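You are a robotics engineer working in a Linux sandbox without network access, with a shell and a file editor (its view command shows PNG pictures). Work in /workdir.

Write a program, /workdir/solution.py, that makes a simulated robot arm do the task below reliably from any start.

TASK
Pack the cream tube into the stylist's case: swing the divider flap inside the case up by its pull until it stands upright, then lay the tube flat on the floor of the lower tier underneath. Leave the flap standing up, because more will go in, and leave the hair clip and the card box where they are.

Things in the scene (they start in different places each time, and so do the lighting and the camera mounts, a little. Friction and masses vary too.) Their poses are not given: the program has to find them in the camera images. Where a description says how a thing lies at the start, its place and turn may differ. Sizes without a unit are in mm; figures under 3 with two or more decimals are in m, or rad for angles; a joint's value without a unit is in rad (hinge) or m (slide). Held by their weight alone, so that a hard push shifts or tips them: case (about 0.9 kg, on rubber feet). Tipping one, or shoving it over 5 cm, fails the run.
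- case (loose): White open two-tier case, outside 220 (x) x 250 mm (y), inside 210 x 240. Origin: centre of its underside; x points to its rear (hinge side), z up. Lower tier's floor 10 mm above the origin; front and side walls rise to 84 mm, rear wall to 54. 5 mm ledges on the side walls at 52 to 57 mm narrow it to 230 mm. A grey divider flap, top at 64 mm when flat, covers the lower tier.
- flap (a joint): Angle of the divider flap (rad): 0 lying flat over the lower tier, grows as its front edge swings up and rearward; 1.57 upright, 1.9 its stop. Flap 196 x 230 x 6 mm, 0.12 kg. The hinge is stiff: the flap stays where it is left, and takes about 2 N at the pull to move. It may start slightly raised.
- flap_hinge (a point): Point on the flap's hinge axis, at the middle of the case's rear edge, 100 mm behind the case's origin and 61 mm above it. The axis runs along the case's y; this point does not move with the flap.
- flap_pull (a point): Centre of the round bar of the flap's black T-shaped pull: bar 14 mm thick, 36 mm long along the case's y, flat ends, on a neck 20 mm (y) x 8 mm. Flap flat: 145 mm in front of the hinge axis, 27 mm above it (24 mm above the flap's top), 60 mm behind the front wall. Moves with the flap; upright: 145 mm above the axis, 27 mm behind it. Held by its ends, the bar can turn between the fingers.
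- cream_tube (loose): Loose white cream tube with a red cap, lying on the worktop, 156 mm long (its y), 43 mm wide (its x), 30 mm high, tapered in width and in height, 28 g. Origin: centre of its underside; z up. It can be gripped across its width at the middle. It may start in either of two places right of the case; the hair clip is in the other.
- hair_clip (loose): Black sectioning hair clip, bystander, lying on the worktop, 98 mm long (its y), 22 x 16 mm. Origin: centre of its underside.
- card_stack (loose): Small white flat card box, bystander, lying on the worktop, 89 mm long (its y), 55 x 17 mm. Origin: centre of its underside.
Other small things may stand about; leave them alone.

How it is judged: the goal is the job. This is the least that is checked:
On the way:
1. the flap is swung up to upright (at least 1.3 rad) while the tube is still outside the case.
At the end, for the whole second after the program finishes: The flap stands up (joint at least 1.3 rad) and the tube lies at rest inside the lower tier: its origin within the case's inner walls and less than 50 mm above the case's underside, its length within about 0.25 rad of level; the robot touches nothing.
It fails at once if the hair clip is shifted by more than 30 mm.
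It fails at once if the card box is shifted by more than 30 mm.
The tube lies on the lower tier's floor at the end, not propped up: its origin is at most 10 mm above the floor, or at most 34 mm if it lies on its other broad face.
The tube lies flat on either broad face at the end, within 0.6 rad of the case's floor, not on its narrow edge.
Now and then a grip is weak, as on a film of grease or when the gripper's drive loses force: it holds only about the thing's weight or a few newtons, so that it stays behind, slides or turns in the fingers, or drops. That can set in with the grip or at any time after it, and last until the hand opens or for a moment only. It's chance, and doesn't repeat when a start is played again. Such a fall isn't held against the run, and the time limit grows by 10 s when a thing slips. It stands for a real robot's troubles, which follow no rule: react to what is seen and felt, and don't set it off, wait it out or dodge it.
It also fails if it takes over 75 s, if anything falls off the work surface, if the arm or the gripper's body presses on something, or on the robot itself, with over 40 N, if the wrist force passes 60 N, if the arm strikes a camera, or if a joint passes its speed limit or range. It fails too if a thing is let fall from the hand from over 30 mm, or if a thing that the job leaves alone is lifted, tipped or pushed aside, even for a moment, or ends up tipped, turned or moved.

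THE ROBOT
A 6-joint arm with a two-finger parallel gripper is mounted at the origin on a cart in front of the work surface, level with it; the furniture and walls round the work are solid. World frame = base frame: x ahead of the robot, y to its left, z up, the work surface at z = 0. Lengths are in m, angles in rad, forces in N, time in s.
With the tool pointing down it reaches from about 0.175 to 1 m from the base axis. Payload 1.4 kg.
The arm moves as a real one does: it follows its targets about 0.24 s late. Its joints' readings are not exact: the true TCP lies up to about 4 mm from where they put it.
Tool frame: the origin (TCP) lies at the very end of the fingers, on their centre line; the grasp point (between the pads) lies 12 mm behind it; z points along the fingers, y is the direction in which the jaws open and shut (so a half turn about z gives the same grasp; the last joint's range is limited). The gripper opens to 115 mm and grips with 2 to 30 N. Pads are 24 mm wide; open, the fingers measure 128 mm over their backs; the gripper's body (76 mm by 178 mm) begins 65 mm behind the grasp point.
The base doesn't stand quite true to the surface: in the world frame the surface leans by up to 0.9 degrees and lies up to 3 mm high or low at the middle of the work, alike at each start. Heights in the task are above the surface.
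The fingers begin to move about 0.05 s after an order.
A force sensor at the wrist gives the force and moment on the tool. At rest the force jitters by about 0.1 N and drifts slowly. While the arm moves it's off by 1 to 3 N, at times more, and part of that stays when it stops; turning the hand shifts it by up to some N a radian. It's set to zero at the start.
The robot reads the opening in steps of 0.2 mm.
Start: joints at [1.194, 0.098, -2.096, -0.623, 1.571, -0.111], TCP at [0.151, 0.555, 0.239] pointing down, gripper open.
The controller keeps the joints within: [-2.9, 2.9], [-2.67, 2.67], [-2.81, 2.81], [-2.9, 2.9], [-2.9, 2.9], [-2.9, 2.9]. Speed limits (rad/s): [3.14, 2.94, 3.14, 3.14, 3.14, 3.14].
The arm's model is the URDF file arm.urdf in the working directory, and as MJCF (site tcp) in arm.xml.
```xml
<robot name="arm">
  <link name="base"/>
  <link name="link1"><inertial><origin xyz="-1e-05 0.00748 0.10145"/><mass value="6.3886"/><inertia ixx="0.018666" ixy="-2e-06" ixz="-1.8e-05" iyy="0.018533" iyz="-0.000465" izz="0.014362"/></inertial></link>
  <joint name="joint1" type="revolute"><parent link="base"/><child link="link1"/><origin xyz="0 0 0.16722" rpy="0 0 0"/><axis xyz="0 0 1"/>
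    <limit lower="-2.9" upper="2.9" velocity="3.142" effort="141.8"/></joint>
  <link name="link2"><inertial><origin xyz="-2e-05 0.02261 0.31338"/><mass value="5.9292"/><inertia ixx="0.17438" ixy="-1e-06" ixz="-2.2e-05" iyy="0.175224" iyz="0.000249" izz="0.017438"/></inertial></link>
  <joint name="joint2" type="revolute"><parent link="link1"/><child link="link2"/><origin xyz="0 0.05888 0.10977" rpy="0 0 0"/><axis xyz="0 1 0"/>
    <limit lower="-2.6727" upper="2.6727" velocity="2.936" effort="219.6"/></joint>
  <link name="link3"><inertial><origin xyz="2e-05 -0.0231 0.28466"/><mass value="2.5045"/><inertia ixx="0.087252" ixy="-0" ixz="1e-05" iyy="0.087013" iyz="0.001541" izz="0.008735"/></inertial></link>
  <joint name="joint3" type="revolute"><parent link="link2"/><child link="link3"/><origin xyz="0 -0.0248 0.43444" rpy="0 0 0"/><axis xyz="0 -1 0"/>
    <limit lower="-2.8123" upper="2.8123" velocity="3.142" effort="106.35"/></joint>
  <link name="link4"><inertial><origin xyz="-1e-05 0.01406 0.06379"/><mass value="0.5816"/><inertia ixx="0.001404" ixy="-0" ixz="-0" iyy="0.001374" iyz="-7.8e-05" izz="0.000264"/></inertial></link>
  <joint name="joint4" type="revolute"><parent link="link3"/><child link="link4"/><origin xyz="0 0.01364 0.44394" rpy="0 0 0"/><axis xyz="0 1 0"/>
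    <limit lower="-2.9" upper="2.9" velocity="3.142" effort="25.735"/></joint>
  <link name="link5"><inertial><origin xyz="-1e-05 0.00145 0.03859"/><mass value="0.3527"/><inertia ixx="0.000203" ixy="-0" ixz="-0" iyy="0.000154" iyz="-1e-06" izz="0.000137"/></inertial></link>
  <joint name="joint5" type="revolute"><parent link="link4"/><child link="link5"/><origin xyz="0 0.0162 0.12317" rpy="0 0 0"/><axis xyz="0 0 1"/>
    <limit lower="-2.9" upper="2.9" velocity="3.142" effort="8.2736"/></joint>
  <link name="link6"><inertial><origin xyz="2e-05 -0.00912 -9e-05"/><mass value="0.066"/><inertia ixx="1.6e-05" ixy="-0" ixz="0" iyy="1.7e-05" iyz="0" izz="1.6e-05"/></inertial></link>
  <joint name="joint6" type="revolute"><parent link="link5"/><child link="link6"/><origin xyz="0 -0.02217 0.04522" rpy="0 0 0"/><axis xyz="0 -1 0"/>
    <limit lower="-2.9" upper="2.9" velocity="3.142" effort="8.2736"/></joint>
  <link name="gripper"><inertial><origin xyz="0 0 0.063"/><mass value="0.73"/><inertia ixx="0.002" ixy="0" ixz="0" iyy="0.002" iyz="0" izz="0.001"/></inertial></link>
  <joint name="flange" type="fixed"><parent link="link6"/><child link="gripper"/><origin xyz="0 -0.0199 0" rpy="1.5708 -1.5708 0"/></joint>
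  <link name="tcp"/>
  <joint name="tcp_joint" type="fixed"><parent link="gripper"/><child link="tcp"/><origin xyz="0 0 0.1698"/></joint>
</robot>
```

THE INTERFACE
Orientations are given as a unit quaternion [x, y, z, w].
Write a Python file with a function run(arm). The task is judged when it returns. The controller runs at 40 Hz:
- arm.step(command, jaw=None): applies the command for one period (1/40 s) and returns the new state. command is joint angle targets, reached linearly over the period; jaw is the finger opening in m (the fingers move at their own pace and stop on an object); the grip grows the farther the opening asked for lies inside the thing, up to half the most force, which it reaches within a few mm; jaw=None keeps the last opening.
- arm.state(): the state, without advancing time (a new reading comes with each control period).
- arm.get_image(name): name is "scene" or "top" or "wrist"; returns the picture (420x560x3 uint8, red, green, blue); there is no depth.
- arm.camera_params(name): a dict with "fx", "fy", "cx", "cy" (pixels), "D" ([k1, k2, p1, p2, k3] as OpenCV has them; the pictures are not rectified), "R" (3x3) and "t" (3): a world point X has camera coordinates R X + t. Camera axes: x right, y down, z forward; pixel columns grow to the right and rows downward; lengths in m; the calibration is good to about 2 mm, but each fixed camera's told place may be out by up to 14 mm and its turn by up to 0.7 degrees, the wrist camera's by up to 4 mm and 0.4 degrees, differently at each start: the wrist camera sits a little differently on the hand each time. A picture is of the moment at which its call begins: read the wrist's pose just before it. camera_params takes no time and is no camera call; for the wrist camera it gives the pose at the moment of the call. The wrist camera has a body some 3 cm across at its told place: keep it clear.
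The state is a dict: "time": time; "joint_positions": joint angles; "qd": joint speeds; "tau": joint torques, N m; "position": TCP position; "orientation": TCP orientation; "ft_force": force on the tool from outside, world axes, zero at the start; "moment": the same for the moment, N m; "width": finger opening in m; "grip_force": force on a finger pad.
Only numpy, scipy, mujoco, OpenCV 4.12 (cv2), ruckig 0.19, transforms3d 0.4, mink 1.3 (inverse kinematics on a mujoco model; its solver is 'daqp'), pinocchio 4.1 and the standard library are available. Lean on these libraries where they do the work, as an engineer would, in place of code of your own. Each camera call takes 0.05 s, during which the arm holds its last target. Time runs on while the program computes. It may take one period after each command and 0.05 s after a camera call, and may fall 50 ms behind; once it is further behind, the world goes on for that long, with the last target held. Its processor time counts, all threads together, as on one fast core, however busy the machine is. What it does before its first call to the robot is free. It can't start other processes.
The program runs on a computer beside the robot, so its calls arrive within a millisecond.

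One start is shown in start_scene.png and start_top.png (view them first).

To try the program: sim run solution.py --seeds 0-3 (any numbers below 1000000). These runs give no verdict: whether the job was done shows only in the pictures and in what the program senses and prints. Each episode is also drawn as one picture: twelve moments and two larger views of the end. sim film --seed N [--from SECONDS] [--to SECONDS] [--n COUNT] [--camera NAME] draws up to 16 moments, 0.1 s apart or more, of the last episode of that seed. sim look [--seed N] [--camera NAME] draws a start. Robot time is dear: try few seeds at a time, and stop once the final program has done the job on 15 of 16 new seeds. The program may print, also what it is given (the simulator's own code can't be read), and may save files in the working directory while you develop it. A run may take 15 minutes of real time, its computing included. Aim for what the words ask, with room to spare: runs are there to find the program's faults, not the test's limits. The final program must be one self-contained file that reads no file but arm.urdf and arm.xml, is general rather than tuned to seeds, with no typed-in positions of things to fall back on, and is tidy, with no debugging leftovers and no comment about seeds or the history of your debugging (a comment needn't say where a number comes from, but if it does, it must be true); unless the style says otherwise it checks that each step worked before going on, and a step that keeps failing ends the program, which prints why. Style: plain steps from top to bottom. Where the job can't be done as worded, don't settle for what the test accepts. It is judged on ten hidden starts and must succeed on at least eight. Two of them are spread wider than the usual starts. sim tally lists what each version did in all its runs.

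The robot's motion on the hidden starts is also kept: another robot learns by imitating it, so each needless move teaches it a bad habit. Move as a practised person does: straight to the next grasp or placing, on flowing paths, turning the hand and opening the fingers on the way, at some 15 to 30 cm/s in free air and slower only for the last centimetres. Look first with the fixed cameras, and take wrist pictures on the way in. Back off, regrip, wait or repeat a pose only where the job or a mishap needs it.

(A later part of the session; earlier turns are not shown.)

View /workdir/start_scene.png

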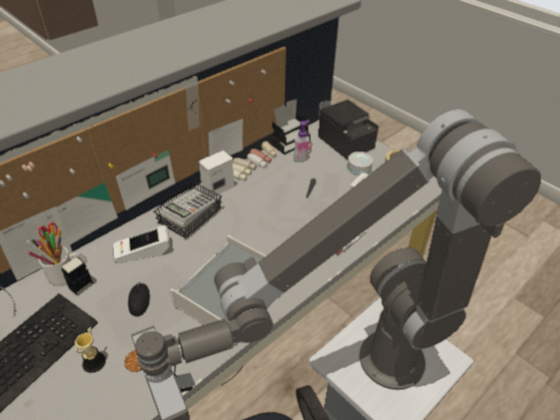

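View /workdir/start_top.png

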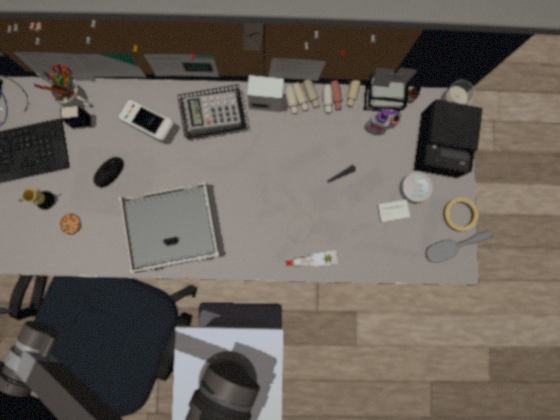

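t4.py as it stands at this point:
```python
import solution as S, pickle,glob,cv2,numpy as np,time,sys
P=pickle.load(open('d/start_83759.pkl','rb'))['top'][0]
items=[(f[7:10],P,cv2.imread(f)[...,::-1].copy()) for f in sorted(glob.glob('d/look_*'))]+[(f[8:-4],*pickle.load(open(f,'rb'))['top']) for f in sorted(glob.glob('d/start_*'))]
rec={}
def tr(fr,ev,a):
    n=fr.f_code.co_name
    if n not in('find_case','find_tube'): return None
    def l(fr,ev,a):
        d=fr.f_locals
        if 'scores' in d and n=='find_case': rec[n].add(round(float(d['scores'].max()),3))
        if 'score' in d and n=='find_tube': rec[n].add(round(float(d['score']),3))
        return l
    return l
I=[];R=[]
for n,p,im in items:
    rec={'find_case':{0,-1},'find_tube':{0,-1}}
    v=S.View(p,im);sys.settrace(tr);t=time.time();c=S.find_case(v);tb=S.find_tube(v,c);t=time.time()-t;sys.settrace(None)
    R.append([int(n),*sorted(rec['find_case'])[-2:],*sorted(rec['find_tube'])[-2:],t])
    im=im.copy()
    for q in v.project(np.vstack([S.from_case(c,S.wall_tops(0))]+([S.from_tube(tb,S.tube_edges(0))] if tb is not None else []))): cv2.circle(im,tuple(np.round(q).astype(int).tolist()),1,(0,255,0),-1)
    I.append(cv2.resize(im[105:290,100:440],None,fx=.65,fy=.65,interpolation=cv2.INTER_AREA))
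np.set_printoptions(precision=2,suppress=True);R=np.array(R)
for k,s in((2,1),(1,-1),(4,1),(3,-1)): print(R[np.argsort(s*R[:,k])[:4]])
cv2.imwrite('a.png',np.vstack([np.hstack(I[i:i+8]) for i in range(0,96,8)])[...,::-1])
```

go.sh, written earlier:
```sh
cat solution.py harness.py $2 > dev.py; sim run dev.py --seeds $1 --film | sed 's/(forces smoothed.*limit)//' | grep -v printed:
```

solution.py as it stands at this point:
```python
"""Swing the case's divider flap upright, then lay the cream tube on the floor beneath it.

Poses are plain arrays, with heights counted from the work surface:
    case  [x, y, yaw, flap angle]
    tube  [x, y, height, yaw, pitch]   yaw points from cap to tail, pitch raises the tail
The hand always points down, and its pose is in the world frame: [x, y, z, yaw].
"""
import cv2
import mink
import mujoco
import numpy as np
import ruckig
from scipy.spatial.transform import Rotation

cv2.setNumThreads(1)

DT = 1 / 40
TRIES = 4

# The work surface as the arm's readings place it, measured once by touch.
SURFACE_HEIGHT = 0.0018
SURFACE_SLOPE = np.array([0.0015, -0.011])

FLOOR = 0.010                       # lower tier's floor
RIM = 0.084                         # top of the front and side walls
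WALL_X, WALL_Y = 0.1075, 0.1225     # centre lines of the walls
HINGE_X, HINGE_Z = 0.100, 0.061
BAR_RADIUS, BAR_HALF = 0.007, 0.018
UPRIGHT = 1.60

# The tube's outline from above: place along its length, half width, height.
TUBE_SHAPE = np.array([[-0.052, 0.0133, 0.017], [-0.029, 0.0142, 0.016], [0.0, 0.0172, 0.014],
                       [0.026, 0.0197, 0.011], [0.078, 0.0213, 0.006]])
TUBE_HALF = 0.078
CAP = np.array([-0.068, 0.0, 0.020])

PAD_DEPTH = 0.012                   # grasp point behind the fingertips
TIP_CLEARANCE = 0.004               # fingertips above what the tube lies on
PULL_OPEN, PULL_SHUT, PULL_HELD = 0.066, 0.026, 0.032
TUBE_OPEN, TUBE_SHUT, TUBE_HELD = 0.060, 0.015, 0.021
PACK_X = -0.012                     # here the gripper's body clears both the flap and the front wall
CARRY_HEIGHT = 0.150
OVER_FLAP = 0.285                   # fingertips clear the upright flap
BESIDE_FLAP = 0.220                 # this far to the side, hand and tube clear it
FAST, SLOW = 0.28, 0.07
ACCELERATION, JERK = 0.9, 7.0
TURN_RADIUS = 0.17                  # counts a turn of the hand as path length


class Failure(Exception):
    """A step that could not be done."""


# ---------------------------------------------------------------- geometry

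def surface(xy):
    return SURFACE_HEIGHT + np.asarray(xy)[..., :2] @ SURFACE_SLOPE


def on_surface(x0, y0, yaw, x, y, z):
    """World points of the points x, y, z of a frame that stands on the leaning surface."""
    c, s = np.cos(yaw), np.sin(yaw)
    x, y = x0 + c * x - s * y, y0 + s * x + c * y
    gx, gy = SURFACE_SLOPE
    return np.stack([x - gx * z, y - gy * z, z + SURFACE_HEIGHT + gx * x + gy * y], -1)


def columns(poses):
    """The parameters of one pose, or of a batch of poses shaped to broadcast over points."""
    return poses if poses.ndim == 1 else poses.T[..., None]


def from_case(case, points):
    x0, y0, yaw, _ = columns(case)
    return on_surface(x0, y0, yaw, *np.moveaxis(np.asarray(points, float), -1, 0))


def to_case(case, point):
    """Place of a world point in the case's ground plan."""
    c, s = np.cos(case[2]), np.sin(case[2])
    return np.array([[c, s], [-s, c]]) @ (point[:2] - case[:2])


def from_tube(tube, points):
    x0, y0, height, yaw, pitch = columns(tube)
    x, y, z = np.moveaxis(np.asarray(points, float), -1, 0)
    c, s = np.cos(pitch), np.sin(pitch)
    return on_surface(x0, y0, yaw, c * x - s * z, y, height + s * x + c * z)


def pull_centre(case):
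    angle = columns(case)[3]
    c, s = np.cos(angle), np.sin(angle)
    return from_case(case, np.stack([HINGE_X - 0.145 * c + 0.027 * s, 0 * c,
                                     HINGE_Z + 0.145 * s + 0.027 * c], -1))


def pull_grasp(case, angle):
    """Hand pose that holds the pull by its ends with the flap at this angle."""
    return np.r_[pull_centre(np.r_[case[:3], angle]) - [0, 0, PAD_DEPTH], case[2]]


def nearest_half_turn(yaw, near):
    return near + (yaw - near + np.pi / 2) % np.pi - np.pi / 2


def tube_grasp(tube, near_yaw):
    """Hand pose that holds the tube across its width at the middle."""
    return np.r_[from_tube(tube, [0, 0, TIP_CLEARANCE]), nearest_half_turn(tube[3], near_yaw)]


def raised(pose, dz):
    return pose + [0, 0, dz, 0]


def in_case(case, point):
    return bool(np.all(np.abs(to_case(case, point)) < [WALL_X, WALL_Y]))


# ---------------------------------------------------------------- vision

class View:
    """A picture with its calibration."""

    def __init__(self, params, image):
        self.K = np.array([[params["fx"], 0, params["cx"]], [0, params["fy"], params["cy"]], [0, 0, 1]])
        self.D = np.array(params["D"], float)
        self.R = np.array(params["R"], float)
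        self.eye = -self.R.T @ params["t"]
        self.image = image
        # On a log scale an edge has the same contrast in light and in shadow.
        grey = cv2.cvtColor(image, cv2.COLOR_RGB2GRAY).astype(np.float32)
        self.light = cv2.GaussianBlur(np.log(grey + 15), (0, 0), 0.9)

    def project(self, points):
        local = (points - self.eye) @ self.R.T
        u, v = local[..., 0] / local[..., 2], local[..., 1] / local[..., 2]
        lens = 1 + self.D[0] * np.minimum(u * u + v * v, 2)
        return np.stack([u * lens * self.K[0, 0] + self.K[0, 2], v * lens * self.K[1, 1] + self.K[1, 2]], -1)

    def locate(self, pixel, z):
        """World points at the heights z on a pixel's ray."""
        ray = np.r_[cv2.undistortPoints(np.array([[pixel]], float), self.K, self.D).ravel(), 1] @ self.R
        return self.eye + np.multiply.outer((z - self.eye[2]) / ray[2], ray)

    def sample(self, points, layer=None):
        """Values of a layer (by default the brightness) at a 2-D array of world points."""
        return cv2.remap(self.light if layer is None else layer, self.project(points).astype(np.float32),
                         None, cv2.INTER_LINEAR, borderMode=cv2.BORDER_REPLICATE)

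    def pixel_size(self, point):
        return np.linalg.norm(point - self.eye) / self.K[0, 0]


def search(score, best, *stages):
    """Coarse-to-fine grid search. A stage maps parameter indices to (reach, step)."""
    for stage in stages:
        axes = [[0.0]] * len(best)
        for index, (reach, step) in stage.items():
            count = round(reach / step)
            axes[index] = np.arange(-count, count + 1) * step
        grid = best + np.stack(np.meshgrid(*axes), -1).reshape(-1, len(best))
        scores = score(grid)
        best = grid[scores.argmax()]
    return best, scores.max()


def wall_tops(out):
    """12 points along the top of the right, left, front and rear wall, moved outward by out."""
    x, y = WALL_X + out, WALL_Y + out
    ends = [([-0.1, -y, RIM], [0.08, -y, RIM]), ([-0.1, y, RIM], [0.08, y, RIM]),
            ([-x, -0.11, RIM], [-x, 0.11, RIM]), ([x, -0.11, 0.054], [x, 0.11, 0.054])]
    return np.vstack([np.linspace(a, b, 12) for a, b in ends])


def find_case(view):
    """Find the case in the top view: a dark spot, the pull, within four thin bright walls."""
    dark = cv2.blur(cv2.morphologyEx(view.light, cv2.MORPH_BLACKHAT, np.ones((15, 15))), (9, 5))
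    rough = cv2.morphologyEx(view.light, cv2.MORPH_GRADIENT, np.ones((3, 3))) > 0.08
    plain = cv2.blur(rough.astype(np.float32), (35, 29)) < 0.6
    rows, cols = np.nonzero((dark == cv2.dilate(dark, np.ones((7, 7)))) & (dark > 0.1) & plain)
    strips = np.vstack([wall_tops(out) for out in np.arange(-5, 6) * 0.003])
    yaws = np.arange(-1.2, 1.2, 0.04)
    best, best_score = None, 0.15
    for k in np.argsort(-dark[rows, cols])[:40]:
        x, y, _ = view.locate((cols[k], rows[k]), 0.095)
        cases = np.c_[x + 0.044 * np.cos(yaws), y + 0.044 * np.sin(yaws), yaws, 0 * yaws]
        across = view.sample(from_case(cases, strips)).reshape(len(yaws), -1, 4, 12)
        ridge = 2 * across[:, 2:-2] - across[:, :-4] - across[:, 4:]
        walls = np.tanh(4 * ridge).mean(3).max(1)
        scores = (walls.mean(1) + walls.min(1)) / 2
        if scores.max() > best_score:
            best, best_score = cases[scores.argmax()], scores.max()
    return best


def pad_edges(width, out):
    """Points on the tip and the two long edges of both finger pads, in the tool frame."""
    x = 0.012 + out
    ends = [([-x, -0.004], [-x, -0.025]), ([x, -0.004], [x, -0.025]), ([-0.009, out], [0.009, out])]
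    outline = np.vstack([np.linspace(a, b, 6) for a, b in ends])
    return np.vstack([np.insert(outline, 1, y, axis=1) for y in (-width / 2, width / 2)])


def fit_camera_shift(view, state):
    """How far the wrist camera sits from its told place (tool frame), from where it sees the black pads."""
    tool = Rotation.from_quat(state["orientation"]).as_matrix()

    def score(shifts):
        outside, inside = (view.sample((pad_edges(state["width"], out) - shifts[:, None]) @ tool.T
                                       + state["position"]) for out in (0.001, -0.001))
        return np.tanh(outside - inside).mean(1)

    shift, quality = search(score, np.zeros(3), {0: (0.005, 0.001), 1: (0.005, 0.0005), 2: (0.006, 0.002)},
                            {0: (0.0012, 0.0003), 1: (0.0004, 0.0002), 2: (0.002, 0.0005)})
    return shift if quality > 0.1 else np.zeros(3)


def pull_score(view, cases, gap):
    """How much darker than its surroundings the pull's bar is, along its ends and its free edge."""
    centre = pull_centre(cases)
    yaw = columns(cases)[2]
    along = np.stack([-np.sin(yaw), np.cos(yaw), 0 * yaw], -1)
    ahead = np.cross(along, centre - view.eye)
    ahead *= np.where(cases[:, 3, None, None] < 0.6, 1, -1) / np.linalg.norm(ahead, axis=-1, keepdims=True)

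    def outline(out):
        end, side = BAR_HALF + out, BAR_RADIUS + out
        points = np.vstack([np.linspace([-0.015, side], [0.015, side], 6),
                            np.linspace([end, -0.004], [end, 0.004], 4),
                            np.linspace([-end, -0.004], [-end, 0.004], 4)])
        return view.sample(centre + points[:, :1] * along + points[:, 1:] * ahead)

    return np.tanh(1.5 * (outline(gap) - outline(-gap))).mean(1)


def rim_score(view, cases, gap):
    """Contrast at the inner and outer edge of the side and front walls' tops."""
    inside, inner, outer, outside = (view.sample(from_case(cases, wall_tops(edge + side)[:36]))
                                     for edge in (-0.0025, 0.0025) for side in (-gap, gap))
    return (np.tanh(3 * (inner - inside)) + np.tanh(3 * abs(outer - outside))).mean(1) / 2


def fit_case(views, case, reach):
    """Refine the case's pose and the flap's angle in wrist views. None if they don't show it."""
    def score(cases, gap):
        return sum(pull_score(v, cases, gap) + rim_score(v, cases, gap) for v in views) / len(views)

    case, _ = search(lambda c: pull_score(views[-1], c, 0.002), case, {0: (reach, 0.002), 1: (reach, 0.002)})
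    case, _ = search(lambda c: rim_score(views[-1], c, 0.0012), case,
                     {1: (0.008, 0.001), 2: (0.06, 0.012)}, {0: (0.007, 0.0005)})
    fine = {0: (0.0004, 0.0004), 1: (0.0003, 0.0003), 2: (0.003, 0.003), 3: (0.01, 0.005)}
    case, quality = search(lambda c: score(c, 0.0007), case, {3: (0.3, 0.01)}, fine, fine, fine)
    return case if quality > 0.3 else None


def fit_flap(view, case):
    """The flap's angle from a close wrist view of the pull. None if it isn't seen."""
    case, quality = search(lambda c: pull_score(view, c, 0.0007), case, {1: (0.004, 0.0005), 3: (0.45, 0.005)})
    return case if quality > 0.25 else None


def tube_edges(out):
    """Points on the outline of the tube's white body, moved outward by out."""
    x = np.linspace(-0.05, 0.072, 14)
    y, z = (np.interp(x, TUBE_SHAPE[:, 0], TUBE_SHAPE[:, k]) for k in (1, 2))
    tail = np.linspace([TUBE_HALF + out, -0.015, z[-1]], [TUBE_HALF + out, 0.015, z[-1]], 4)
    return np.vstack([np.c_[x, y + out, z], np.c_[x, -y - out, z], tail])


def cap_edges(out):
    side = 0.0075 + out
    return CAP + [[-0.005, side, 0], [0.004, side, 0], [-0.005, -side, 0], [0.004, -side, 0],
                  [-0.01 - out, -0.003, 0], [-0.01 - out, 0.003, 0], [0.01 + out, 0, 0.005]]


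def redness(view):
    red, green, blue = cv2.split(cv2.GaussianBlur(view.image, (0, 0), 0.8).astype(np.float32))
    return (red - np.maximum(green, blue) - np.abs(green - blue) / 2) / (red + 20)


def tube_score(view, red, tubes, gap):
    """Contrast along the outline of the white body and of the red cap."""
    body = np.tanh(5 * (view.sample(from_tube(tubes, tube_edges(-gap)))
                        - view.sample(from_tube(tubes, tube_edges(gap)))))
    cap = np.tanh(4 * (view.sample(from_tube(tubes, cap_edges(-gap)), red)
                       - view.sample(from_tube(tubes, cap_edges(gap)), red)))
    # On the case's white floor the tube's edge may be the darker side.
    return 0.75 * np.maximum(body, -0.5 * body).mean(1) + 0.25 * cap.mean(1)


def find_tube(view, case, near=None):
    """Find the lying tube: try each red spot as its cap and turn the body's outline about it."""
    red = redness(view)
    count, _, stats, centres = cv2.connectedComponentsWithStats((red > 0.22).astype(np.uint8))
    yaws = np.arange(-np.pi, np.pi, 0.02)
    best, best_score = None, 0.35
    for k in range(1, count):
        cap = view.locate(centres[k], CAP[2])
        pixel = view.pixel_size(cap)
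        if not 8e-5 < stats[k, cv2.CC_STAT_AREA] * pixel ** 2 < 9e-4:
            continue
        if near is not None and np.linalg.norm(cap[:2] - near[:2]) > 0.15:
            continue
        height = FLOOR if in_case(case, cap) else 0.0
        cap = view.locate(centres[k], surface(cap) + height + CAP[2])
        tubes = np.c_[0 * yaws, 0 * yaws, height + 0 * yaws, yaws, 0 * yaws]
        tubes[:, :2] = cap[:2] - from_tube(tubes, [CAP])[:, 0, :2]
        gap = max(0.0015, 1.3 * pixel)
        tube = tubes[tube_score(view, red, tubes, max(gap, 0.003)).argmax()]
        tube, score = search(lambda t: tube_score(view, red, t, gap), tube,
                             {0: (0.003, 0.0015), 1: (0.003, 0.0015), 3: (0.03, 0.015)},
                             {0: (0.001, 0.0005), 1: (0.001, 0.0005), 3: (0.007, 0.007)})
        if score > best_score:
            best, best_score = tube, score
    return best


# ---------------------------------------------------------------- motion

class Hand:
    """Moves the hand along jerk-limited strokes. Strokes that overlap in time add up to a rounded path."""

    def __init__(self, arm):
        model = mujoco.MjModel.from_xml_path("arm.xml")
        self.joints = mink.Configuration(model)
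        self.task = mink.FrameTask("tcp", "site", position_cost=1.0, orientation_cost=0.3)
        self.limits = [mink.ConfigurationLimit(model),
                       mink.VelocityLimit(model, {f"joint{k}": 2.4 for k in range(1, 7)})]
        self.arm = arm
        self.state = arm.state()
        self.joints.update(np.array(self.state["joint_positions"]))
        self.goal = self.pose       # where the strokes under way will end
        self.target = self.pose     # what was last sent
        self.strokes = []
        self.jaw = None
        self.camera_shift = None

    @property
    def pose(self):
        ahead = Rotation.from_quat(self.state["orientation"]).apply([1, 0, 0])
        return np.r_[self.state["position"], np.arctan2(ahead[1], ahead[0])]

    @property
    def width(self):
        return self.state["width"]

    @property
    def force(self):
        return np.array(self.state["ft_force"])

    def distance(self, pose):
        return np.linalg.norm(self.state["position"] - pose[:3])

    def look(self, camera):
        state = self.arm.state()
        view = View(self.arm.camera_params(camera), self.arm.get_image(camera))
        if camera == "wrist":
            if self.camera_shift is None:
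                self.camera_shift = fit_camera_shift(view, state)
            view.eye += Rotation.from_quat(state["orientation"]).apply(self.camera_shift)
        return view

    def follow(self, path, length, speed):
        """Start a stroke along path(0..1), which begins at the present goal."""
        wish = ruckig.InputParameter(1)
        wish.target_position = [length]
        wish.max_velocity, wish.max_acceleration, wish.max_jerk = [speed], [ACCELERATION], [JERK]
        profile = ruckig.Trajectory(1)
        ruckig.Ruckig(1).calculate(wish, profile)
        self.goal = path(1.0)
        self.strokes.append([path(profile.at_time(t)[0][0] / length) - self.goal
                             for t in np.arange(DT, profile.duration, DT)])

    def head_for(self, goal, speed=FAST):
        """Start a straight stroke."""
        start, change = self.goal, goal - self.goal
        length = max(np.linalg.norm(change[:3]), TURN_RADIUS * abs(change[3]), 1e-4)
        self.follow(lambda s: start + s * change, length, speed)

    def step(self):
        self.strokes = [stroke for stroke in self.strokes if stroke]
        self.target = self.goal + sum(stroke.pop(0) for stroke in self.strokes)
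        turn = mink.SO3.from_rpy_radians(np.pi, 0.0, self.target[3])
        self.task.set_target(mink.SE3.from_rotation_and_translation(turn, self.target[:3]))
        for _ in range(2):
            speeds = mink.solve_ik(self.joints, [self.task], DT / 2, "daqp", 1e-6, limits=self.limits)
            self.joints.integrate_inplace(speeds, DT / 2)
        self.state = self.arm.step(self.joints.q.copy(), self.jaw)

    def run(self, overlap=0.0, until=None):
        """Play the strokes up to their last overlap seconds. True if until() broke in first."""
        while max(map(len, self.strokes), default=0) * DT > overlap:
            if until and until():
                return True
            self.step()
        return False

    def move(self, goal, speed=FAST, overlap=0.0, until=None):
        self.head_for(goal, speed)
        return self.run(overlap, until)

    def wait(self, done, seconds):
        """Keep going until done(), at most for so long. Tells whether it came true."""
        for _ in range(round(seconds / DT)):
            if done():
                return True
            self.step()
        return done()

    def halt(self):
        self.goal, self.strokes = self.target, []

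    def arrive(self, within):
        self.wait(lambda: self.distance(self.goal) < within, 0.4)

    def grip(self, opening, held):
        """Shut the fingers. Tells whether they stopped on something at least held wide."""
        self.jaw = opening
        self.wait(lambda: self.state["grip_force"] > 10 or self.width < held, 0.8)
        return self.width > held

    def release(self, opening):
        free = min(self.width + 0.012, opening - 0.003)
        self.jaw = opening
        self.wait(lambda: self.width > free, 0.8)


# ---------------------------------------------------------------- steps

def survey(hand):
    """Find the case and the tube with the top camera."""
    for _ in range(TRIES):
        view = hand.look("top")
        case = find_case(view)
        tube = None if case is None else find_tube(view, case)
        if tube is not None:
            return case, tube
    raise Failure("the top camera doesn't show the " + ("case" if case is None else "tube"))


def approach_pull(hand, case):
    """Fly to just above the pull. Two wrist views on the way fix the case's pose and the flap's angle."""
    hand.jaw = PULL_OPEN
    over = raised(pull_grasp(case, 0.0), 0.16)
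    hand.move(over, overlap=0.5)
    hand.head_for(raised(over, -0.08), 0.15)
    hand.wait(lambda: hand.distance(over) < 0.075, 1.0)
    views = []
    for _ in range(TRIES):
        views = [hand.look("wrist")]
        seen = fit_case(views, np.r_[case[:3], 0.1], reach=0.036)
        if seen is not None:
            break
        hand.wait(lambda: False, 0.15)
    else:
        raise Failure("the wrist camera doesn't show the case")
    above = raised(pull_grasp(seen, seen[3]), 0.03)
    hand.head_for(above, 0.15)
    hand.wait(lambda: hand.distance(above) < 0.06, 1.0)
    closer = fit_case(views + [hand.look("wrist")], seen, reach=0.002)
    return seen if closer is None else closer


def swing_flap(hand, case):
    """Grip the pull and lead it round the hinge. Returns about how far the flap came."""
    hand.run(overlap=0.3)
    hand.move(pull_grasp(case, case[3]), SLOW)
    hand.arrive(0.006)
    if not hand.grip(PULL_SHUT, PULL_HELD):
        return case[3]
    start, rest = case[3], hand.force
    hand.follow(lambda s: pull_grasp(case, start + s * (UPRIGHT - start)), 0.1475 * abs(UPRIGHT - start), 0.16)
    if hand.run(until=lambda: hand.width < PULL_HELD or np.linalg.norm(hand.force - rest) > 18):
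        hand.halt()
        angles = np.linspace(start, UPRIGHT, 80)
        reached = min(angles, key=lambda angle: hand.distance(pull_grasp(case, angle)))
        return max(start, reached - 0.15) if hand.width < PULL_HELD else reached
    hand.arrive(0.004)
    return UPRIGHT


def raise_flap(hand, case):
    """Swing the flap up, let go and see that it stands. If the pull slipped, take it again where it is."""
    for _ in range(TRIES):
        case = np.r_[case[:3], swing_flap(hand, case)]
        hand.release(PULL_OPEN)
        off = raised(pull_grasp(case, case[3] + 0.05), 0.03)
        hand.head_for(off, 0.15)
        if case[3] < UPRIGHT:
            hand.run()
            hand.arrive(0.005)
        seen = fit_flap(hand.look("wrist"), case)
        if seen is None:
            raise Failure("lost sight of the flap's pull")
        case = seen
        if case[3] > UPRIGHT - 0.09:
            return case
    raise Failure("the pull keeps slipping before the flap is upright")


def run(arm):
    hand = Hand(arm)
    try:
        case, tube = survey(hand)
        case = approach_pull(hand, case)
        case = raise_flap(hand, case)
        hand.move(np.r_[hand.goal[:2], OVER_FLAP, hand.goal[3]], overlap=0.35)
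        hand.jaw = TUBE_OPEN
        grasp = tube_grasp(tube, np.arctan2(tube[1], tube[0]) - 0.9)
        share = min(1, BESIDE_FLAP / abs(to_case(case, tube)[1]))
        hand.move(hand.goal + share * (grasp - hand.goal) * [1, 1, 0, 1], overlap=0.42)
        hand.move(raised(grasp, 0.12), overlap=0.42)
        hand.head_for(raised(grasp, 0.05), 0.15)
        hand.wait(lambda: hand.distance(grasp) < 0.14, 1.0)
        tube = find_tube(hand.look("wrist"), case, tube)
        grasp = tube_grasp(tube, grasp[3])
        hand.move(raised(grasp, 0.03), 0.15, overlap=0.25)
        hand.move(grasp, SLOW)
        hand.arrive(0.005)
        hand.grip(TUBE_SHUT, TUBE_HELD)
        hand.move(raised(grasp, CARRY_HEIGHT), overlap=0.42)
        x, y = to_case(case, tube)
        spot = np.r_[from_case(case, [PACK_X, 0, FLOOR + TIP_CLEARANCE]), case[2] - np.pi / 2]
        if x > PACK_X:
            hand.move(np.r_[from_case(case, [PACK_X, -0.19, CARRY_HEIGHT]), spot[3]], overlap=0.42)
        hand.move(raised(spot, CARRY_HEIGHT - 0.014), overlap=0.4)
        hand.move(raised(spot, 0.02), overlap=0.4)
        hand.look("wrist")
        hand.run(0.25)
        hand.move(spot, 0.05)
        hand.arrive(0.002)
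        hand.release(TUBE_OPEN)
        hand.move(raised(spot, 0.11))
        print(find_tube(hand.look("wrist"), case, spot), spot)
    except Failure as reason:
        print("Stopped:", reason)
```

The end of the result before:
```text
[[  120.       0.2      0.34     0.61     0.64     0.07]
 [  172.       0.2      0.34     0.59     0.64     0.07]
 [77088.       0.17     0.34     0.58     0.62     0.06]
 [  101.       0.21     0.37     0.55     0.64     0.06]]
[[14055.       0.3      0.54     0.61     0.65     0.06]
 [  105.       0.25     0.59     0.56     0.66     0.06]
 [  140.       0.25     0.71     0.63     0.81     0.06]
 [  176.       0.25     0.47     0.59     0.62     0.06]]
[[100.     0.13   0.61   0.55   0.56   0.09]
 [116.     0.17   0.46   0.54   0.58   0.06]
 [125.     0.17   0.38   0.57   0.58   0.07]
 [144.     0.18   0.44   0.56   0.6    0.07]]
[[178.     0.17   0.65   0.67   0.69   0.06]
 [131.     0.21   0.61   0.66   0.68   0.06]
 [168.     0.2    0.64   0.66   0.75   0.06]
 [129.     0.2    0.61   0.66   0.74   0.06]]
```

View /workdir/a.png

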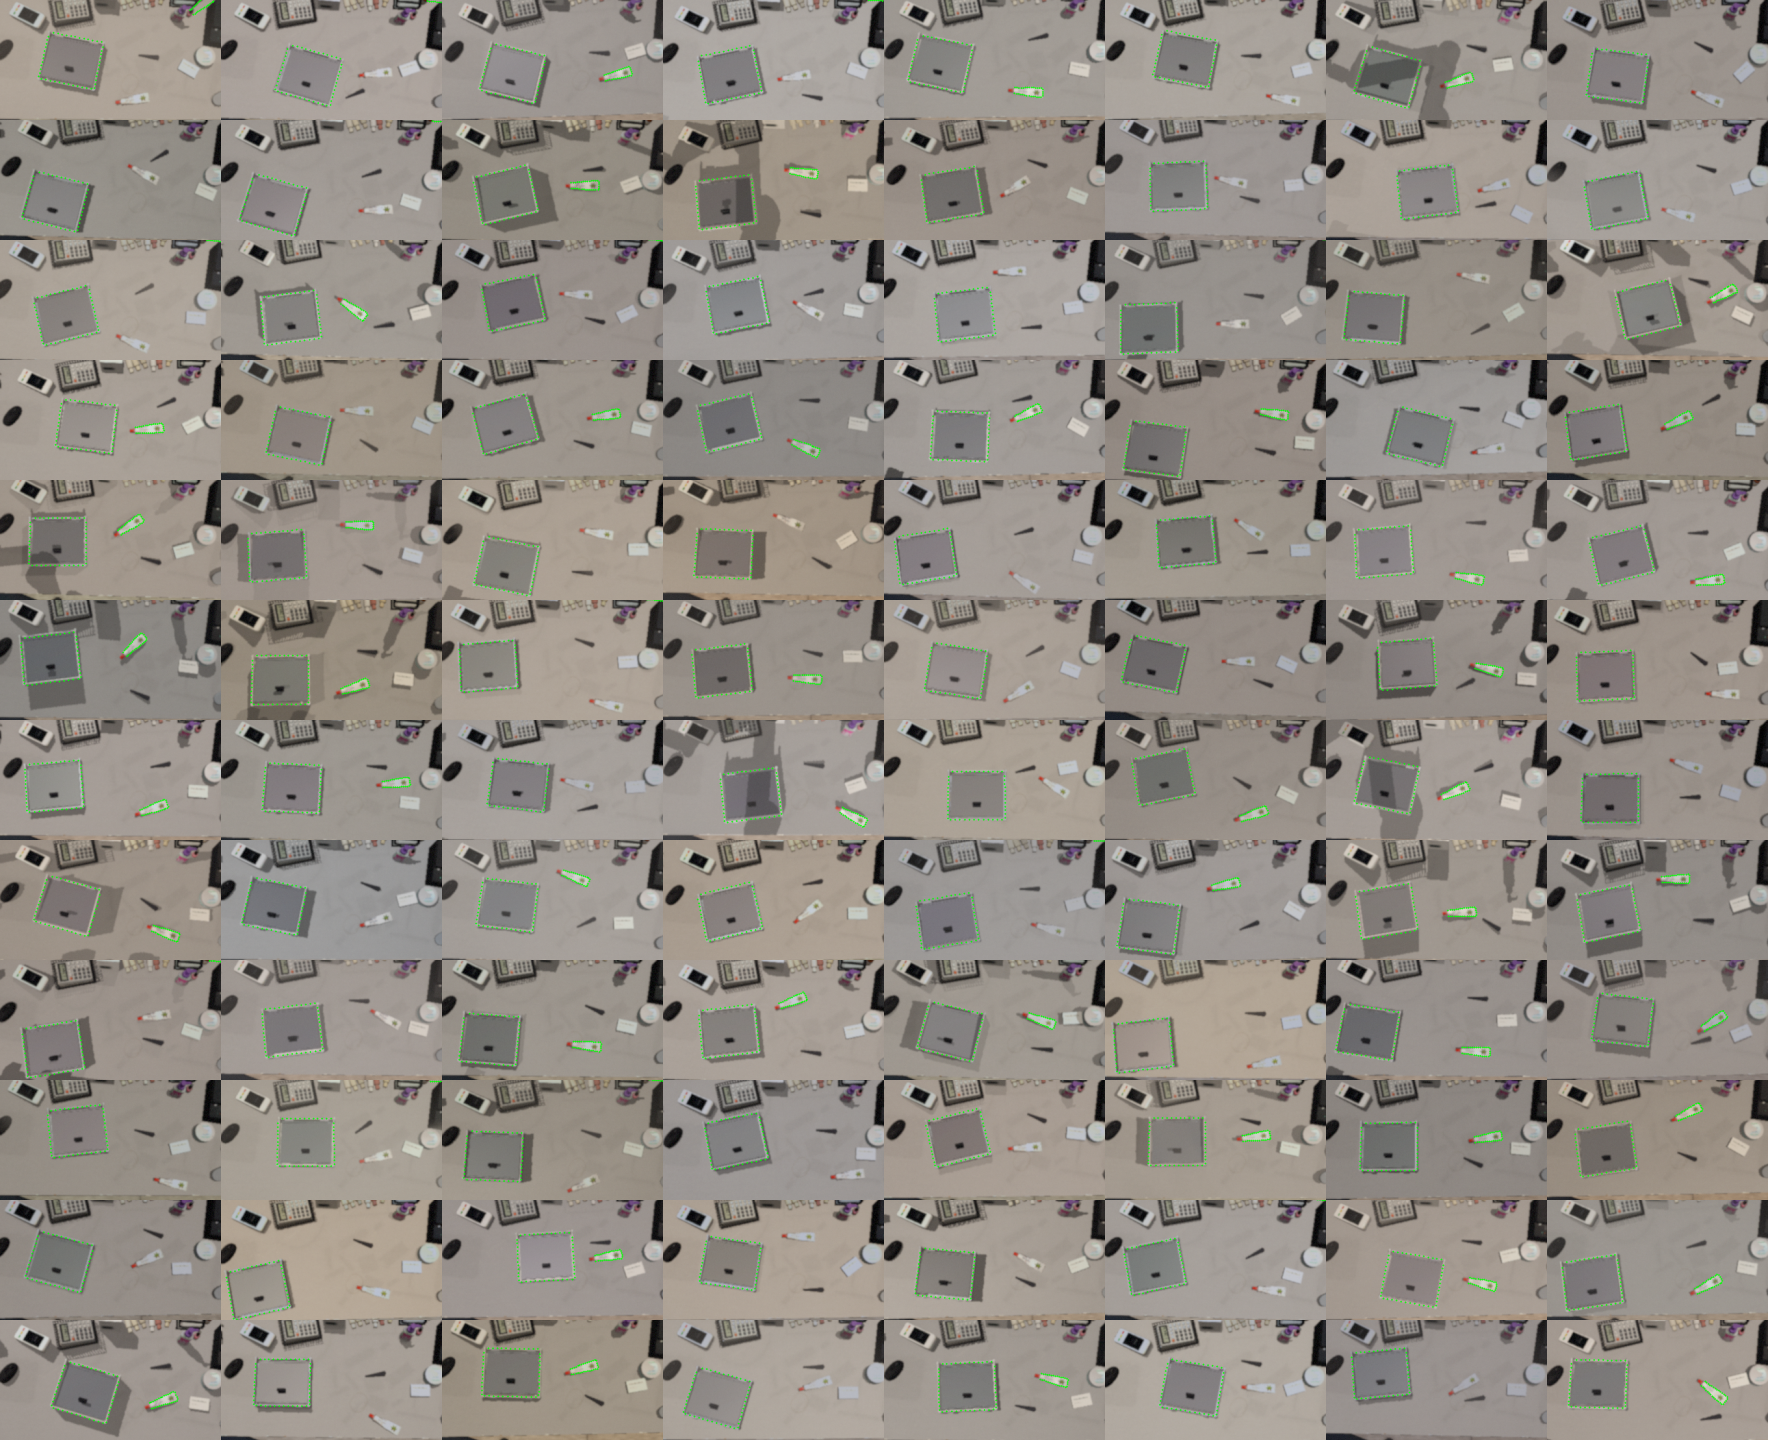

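```bash
cd /workdir; python3 - <<'E'
s=open('solution.py').read()
a=s.index('def redness');b=s.index('def find_tube')
s=s[:a]+'''def colours(view):
    """How red and how green each pixel is."""
    red, green, blue = cv2.split(cv2.GaussianBlur(view.image, (0, 0), 0.8).astype(np.float32))
    return ((red - np.maximum(green, blue) - np.abs(green - blue) / 2) / (red + 20),
            (green - blue - 2 * np.maximum(red - green, 0)) / (green + 20))


def tube_score(view, colour, tubes, gap):
    """Contrast along the outline of the white body, round the red cap and at the green logo."""
    def seen(points, layer=None):
        return view.sample(from_tube(tubes, points), layer)

    red, green = colour
    body = np.tanh(6 * (seen(tube_edges(-gap)) - seen(tube_edges(gap))))
    # Against the white case the tube may be the darker side of the edge.
    body = np.where(tubes[:, 2:3] > 0, np.maximum(body, -0.6 * body), body)
    cap = np.tanh(4 * (seen(cap_edges(-gap), red) - seen(cap_edges(gap), red)))
    logo = np.tanh(6 * (seen(LOGO, green) - seen(LOGO - [0.028, 0, 0], green)))
    return 0.55 * body.mean(1) + 0.3 * cap.mean(1) + 0.15 * logo.mean(1)


'''+s[b:]
s=s.replace("red = redness(view)","colour = colours(view)").replace("(red > 0.22)","(colour[0] > 0.22)").replace("tube_score(view, red,","tube_score(view, colour,")
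s=s.replace("CAP = np.array([-0.068, 0.0, 0.020])\n","CAP = np.array([-0.068, 0.0, 0.020])\nLOGO = np.array([[0.045, 0.0, 0.013], [0.055, 0.0, 0.013], [0.050, 0.003, 0.013]])\n")
open('solution.py','w').write(s)
E
python3 t4.py; sh go.sh 0-1
```

View /workdir/a.png

```text
[[  120.       0.2      0.34     0.53     0.69     0.06]
 [  172.       0.2      0.34     0.61     0.71     0.06]
 [77088.       0.17     0.34     0.53     0.54     0.06]
 [  101.       0.21     0.37     0.59     0.67     0.05]]
[[14055.       0.3      0.54     0.54     0.72     0.06]
 [  105.       0.25     0.59     0.57     0.65     0.05]
 [  140.       0.25     0.71     0.52     0.86     0.06]
 [  176.       0.25     0.47     0.59     0.72     0.06]]
[[77088.       0.17     0.34     0.53     0.54     0.06]
 [  136.       0.19     0.57     0.54     0.56     0.06]
 [  169.       0.18     0.46     0.54     0.56     0.06]
 [  150.       0.21     0.48     0.54     0.57     0.05]]
[[159.     0.23   0.57   0.62   0.71   0.06]
 [177.     0.18   0.49   0.61   0.77   0.06]
 [172.     0.2    0.34   0.61   0.71   0.06]
 [147.     0.21   0.61   0.61   0.72   0.05]]
seed 0: stopped at 3.73 s: the force at the wrist passed 60 N (3.73 s)
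  peaks : {'wrist_N': 61.6, 'joint_speed': 0.25}
     0.00 find_case [0.5368 0.0375 0.04   0.    ] q=0.00 40ms
     0.00 find_tube [ 0.5753 -0.3412  0.     -1.8086  0.    ] q=0.76 24ms
     2.45 fit_camera_shift [ 0.     -0.0017  0.0065] q=0.45 4ms
     2.45 fit_case [ 0.5338  0.0395  0.103  -0.22  ] q=0.44 8ms
     3.12 fit_case [ 0.5339  0.0372  0.067  -0.26  ] q=0.33 11ms
    id 83759
seed 1: ran (14.9 s)
  peaks : {'wrist_N': 7.37, 'joint_speed': 0.28}
     0.00 find_case [ 0.5587  0.0898 -0.04   -0.    ] q=0.00 40ms
     0.00 find_tube [ 0.5766 -0.2207  0.     -1.2966  0.    ] q=0.77 24ms
     2.35 fit_camera_shift [0.0017 0.0013 0.002 ] q=0.43 4ms
     2.35 fit_case [ 0.5712  0.0755 -0.001   0.065 ] q=0.47 8ms
     2.85 fit_case [ 0.5685  0.0725 -0.034   0.18  ] q=0.81 8ms
     5.55 swing_flap 1.6 q=0.81 93ms
     5.72 fit_flap [ 0.5685  0.072  -0.034   1.56  ] q=0.73 4ms
     8.00 find_tube [ 0.5909 -0.2363  0.     -1.2966  0.    ] q=0.79 4ms
    13.55 find_tube [ 0.5575  0.0731  0.01   -1.5896  0.    ] q=0.60 4ms
    [ 0.5575  0.0731  0.01   -1.5896  0.    ] [ 0.5565  0.0726  0.0158 -1.6048]
    id 72602
seed 0 drawn, picture: /workdir/pics/film_25_0.png
seed 1 drawn, picture: /workdir/pics/film_25_1.png
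2 run
```

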